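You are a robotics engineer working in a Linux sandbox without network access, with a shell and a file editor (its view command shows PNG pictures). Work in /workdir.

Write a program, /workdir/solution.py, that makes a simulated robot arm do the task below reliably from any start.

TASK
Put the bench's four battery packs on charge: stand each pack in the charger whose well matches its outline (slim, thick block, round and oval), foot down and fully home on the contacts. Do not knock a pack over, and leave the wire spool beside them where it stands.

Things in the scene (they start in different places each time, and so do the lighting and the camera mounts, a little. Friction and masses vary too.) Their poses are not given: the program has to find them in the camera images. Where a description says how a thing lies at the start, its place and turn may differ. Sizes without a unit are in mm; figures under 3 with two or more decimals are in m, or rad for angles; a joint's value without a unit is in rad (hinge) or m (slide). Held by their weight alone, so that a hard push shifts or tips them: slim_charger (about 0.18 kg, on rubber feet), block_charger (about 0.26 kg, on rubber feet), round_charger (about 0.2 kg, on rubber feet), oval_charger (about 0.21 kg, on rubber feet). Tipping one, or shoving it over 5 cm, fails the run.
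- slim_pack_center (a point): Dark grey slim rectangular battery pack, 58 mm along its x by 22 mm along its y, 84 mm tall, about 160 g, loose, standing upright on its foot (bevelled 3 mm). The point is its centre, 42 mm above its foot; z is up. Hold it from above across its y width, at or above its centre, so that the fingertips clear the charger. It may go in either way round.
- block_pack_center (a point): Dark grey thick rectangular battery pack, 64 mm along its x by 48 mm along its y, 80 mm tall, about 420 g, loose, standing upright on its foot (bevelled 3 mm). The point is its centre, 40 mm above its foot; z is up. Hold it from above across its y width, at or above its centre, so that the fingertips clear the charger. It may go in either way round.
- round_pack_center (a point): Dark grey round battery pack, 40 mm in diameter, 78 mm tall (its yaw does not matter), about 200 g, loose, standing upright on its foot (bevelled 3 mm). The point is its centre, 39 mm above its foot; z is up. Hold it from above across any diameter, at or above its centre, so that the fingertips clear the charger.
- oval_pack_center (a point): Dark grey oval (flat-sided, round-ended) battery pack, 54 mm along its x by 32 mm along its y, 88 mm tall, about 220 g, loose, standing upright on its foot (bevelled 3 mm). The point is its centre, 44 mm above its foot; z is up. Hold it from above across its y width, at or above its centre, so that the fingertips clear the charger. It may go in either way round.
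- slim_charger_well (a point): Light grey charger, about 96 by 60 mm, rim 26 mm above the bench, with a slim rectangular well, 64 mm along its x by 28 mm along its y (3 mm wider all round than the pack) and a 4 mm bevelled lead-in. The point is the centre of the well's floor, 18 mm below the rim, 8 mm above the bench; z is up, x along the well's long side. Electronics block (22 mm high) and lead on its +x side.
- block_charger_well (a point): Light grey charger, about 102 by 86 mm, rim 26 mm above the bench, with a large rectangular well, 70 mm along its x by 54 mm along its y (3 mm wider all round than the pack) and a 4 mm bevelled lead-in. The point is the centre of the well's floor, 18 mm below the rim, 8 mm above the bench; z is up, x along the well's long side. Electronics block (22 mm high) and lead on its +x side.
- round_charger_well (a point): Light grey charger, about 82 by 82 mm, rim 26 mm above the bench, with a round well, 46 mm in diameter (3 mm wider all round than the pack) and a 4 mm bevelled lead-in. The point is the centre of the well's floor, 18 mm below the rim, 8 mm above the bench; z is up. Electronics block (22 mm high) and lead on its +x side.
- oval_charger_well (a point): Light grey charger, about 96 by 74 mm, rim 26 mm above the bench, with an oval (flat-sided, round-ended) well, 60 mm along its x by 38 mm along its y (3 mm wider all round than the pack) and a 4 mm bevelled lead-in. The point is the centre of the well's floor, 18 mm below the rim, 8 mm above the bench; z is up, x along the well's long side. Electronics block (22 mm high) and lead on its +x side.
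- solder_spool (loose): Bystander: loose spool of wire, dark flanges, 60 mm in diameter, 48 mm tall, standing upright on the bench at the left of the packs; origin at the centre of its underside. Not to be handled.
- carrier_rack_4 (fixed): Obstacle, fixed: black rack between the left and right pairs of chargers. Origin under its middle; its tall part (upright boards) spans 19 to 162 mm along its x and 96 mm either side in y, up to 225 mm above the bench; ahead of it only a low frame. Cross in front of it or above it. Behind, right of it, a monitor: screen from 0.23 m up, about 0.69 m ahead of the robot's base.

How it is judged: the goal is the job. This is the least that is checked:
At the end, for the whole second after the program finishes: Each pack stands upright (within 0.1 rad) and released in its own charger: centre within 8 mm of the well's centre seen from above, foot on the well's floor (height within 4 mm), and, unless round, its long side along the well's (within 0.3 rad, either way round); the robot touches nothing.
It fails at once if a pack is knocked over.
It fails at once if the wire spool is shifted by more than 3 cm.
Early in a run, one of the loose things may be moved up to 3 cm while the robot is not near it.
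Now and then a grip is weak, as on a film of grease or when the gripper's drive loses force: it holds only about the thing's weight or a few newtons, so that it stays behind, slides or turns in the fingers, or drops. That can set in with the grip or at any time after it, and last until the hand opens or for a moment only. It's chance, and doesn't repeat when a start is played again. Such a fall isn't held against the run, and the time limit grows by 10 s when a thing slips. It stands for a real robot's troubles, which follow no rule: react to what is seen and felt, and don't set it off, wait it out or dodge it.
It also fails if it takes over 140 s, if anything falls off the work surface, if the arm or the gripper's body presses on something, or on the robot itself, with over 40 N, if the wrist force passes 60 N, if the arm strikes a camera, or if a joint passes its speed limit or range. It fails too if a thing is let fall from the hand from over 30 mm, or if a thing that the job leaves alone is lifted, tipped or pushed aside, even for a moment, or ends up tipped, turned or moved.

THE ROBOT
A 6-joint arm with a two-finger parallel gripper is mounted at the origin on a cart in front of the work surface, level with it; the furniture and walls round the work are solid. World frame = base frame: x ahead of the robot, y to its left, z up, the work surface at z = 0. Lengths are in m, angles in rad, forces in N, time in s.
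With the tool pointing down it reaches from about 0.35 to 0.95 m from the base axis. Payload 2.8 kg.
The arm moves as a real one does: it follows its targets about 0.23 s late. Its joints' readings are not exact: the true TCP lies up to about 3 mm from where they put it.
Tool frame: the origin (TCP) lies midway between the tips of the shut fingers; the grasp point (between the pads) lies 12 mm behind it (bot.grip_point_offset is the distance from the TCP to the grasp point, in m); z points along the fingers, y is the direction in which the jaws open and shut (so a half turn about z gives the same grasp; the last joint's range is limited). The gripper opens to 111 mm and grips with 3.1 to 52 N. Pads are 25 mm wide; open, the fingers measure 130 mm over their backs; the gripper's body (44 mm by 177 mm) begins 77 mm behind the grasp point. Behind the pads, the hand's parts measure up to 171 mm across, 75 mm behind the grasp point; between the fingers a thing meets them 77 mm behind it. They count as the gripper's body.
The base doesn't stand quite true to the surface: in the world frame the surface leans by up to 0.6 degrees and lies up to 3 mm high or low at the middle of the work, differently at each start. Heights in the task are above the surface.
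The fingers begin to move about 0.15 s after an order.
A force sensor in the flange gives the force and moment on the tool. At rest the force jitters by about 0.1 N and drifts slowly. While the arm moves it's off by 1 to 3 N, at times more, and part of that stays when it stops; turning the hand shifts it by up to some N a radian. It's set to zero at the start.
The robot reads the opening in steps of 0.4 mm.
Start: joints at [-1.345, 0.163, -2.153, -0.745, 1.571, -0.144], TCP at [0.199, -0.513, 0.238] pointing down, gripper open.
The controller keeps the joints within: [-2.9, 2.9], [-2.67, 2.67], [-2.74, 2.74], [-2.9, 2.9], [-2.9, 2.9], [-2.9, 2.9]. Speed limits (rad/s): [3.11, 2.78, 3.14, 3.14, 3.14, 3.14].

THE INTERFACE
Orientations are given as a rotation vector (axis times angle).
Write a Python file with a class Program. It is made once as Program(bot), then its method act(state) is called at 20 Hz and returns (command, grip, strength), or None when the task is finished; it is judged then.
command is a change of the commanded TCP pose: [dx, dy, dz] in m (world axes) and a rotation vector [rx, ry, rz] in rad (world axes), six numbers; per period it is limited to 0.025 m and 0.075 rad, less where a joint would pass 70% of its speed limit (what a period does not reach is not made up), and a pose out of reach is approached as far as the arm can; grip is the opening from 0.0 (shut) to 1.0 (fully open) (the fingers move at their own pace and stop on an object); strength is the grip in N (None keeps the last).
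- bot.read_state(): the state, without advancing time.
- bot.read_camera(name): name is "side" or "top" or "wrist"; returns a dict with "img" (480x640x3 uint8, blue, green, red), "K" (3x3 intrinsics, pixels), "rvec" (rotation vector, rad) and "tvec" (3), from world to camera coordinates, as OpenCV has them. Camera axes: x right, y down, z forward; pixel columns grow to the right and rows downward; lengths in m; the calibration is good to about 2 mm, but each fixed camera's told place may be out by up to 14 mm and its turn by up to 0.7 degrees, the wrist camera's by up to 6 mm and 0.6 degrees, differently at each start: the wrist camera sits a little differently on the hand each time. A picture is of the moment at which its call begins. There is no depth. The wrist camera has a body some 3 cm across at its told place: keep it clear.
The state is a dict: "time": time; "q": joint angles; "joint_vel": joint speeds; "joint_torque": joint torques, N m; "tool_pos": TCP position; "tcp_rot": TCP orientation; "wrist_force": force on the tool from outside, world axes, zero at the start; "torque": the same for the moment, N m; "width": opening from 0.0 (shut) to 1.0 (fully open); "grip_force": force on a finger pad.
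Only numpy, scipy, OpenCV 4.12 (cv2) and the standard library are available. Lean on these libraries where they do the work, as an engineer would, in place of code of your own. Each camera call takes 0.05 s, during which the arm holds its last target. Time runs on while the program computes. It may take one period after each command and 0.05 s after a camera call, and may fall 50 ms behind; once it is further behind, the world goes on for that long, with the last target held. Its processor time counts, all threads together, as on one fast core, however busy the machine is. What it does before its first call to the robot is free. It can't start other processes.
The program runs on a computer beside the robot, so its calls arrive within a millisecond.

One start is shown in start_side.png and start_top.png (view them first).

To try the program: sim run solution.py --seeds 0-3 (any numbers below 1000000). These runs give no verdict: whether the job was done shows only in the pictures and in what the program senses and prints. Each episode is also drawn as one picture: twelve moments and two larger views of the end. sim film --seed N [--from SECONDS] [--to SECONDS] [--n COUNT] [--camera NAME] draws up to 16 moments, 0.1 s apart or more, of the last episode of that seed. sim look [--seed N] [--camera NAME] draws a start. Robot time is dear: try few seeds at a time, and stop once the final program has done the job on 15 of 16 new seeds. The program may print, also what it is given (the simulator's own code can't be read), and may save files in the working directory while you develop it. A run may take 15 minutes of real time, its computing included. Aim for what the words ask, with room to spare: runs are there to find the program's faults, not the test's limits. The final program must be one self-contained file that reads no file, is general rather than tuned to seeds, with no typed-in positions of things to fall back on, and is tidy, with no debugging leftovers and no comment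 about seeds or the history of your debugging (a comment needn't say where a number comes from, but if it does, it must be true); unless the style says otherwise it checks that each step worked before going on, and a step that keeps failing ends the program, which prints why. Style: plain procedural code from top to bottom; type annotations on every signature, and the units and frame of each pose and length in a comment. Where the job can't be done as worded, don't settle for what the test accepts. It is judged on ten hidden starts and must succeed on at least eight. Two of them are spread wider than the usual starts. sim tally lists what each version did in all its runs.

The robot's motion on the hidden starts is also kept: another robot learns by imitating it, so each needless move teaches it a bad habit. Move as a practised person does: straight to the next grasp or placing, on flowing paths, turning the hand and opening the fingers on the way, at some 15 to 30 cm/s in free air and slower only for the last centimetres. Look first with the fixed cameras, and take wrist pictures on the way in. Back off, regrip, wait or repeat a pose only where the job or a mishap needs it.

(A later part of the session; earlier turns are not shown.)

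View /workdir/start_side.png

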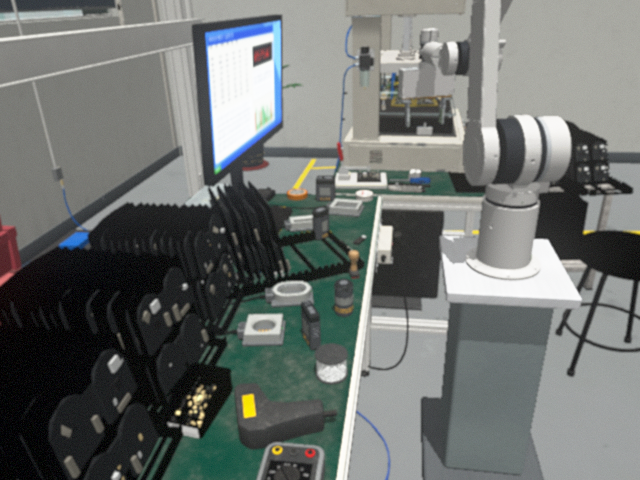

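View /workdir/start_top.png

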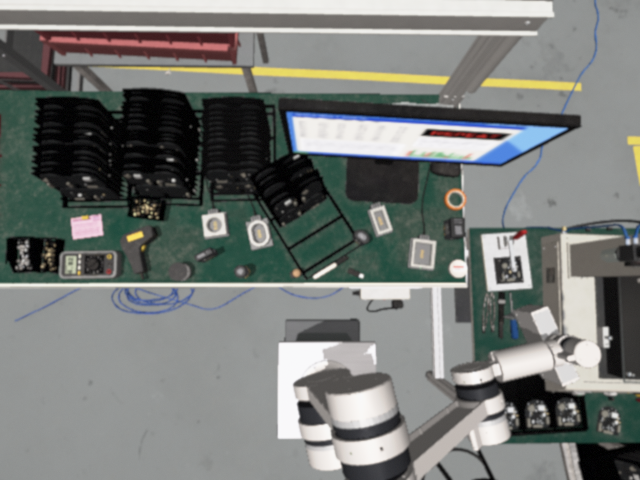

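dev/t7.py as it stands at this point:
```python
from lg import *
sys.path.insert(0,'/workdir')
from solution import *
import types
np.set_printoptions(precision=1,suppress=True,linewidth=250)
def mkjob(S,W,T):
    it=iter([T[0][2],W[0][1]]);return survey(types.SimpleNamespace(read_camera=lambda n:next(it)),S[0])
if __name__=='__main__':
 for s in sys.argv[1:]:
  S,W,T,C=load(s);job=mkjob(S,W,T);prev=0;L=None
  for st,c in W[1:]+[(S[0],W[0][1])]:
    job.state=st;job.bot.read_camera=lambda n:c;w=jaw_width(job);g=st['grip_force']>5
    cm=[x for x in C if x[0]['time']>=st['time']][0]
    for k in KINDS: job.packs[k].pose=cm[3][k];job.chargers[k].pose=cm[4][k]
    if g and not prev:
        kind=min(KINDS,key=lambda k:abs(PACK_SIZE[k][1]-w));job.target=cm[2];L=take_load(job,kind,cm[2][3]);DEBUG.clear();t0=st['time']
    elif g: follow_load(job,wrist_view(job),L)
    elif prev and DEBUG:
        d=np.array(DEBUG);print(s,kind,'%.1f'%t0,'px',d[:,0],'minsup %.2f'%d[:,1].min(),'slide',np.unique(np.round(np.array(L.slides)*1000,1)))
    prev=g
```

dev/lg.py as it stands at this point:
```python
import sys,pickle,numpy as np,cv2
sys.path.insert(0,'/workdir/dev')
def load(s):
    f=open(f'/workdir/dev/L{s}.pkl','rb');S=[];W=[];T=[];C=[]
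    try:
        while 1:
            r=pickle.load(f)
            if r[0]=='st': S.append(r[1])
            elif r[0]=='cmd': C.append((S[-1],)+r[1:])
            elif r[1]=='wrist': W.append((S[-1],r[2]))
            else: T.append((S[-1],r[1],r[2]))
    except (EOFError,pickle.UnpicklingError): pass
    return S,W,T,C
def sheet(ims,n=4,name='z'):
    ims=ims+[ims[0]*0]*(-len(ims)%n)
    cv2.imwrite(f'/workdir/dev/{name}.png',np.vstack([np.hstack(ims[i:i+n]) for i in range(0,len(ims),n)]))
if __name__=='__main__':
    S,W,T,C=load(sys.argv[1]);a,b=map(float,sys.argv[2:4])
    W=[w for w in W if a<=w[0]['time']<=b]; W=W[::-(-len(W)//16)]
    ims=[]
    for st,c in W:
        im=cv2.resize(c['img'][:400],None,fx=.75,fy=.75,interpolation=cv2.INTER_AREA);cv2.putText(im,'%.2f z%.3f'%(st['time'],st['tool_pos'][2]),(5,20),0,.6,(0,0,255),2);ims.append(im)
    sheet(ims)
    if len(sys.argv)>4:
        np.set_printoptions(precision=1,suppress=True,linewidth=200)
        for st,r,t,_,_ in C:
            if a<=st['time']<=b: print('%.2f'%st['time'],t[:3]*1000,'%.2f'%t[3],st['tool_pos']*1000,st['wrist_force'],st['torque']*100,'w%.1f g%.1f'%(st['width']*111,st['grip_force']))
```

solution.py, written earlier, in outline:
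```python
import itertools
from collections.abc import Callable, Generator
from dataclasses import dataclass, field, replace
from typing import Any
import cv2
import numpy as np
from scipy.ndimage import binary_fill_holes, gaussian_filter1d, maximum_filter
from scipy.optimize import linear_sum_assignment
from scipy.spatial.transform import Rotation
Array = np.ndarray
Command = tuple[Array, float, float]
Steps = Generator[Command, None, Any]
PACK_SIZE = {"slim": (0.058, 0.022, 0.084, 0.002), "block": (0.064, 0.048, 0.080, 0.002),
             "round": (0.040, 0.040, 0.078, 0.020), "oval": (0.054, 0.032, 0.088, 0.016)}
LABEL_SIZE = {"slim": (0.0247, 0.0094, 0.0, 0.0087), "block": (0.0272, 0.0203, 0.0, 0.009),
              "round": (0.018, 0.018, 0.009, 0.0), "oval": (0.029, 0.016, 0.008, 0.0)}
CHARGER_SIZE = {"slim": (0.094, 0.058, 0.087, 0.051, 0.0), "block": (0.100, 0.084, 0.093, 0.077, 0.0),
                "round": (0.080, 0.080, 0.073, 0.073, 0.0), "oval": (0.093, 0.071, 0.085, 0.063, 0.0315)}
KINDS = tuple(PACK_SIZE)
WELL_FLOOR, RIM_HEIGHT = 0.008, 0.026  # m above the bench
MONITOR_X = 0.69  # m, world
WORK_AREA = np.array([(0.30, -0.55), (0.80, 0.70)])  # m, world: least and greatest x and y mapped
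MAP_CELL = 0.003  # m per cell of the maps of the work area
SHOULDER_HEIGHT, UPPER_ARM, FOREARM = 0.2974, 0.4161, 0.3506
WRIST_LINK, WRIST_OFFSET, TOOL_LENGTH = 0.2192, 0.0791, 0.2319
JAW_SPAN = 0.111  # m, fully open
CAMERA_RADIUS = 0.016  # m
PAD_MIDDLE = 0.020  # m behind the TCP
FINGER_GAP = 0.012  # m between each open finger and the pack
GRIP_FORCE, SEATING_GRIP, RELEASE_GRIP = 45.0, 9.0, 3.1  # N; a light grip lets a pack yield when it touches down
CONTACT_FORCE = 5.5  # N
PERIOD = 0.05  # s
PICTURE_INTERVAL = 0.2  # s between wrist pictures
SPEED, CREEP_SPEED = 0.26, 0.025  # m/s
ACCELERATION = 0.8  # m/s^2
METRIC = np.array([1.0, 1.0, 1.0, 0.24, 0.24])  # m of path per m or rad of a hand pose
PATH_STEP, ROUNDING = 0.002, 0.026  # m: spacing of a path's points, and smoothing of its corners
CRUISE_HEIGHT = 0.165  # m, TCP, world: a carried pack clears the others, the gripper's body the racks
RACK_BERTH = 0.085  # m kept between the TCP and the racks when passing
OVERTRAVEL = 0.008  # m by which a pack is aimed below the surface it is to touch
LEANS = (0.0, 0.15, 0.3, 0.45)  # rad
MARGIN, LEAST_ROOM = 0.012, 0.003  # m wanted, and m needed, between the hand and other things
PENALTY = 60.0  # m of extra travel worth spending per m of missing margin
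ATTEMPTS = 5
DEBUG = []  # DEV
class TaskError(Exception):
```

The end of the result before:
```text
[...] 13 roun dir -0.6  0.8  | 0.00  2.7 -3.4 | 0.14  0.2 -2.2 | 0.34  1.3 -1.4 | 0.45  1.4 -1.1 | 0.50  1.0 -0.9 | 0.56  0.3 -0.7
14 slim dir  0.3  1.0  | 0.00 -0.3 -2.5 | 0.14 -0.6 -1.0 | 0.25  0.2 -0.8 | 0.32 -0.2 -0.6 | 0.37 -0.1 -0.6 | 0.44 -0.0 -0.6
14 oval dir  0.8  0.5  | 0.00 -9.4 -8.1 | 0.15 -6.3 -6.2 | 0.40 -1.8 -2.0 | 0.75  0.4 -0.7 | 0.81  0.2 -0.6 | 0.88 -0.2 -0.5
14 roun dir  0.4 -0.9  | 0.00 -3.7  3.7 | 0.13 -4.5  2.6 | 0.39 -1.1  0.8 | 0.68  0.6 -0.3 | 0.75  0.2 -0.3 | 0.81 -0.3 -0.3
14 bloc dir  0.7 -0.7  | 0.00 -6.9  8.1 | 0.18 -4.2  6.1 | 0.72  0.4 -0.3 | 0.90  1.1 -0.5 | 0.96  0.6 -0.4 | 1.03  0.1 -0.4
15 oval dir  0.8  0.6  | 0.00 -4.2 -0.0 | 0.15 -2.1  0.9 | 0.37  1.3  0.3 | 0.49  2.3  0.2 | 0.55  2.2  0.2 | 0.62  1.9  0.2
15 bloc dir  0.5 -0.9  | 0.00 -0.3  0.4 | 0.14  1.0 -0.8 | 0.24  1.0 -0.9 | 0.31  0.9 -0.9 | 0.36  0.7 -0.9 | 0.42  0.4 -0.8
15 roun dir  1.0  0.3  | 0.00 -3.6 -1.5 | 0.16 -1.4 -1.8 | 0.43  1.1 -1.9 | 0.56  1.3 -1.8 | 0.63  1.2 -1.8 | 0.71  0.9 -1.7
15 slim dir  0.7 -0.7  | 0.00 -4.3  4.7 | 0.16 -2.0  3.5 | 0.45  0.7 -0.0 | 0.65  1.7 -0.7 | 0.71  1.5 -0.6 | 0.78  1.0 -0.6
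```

```bash
cd /workdir && cat > dev/t12.py <<'E'
from t7 import *
import solution as so
ims=[]
for s in sys.argv[1:]:
  S,W,T,C=load(s);job=mkjob(S,W,T)
  E=[]
  for n,D in ((4,job.chargers),(3,job.packs)):
   for k in KINDS:
    m=D[k].pose[:3,3]
    idx=[i for i,c in enumerate(C) if c[0]['grip_force']>5 and abs(c[0]['width']*.111-PACK_SIZE[k][1])<.003]
    if idx:
      p=C[idx[0] if n==3 else idx[-1]][n][k][:3,3];print(s,n,k,m[:2]*1000,(p-m)*1000);E.append(p-m)
  job.map_error=np.median(E,axis=0)
  body=np.array([(x,y,-0.089) for x in(-.022,.022) for y in np.linspace(-.088,.088,9)])
  R=[]
  for st in S:
    t=tool_pose(st);b=transform(t,body);c=(t@job.mount)[:3,3]
    cb=np.hypot(np.maximum(clearance(job,b),0),np.maximum(b[:,2]-.225,0))+np.minimum(clearance(job,b),0)*(b[:,2]<.228)
    cc=np.hypot(max(clearance(job,c),0),max(c[2]-.225,0))
    R.append((st['time'],cb.min(),cc,t[0,3],t[1,3],t[2,3],clearance(job,b).min(),np.linalg.norm(st['wrist_force'])))
  R=np.array(R);i=R[:,1].argmin();j=R[:,2].argmin()
  print(s,'err',job.map_error*1000,'body %.1f t%.1f z%.3f'%(R[i,1]*1000,R[i,0],R[i,5]),'cam %.1f t%.1f z%.3f'%(R[j,2]*1000,R[j,0],R[j,5]))
  if s=='12': print((R[-12:]*[1,1000,1000,1000,1000,1000,1000,1]),heading(t))
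  im=so.bench_map(make_view(T[0][2]),0.).astype(np.uint8);im=cv2.resize(cv2.convertScaleAbs(im,alpha=1.5),None,fx=3,fy=3)
  cs,_=cv2.findContours(cv2.resize((job.racks<=0).astype(np.uint8),None,fx=3,fy=3,interpolation=0),0,1);cv2.drawContours(im,cs,-1,(0,0,255),1)
  for q in transform(tool_pose(S[i]),body): cv2.circle(im,tuple(int(x) for x in ((q-job.map_error)[:2]-WORK_AREA[0])[::-1]*1000+1),2,(0,255,255),-1)
  ims.append(im[::-1,::-1])
cv2.imwrite('/workdir/dev/z.png',np.vstack(ims))
E
python3 dev/t12.py 12 13 14; cp dev/z.png dev/z2.png; python3 dev/lg.py 12 21.2 23
```

View /workdir/dev/z2.png

View /workdir/pics/film_38_12.png

```text
12 4 slim [519.6 422.1] [-3.5 -8.   1.7]
12 4 block [540.9 281.1] [17.4  0.4  1.6]
12 4 round [ 519. -346.] [ 4.5 -9.4  4.3]
12 3 slim [ 465. -100.] [  0.6 -10.2   5.4]
12 3 block [393.3 308.9] [-3.7 -8.7  2.5]
12 3 round [ 378.1 -268.1] [  2.8 -11.5   1.9]
12 err [ 1.7 -9.1  2.2] body 14.5 t22.3 z0.141 cam 51.0 t14.4 z0.064
[[ 21.6  69.1 198.  454.1 293.4 166.2  64.2   5.4]
 [ 21.6  63.4 190.4 461.2 292.4 165.8  58.2   3.8]
 [ 21.7  59.4 182.9 468.6 291.4 165.6  54.    4.5]
 [ 21.8  52.6 167.5 485.4 289.5 165.8  46.1   4. ]
 [ 21.9  49.4 163.3 492.7 288.7 165.7  42.5   4.2]
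 [ 21.9  44.7 156.2 500.2 287.8 165.5  37.2   4. ]
 [ 22.   40.2 140.8 516.7 286.1 165.1  31.2   2.9]
 [ 22.1  34.5 136.3 523.8 285.3 164.1  25.2   4.8]
 [ 22.1  33.4 129.7 530.6 284.6 162.6  24.    4.6]
 [ 22.2  23.3 113.5 541.3 283.  153.5  16.2   4.3]
 [ 22.2  20.5 106.8 545.2 282.4 147.6  16.2   4.5]
 [ 22.3  14.5 100.1 549.  282.3 141.4  12.6   3.4]] 0.37050368496108477
13 4 slim [ 507.5 -372.8] [-9.4 -7.2  2.2]
13 4 block [438.9 299.2] [-13.   -9.6   4.3]
13 4 round [ 477.4 -163. ] [-10.7  -5.7   2.3]
13 4 oval [498.2 458. ] [  0.7 -30.9   6.9]
13 3 slim [522.2 236. ] [-92.6 -79.1   4.8]
13 3 block [474.5 106.1] [-16.1 -32.1   4.9]
13 3 round [ 513. -265.] [-10.   -6.5   1.7]
13 3 oval [ 408.  -277.2] [-11.7  -8.1   3. ]
13 err [-11.2  -8.8   3.7] body 16.2 t16.7 z0.109 cam 36.0 t13.1 z0.055
14 4 slim [ 531.4 -162.6] [ 2.2 -9.5  4.4]
14 4 block [ 520.  -291.8] [  0.2 -10.3   3.2]
14 4 round [525.4 278. ] [  4.1 -12.4   0.2]
14 4 oval [528.2 449. ] [  6.4 -11.4   6.8]
14 3 slim [ 420.  -324.8] [-0.9 -8.9  2.7]
14 3 block [404.6 260.2] [  4.5 -10.8   2.2]
14 3 round [414. 374.] [  4.9 -10.9   2.5]
14 3 oval [ 375.  -205.2] [-14.5  -6.4   3.6]
14 err [  3.1 -10.6   2.9] body 10.8 t22.1 z0.055 cam 33.6 t16.3 z0.059
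```

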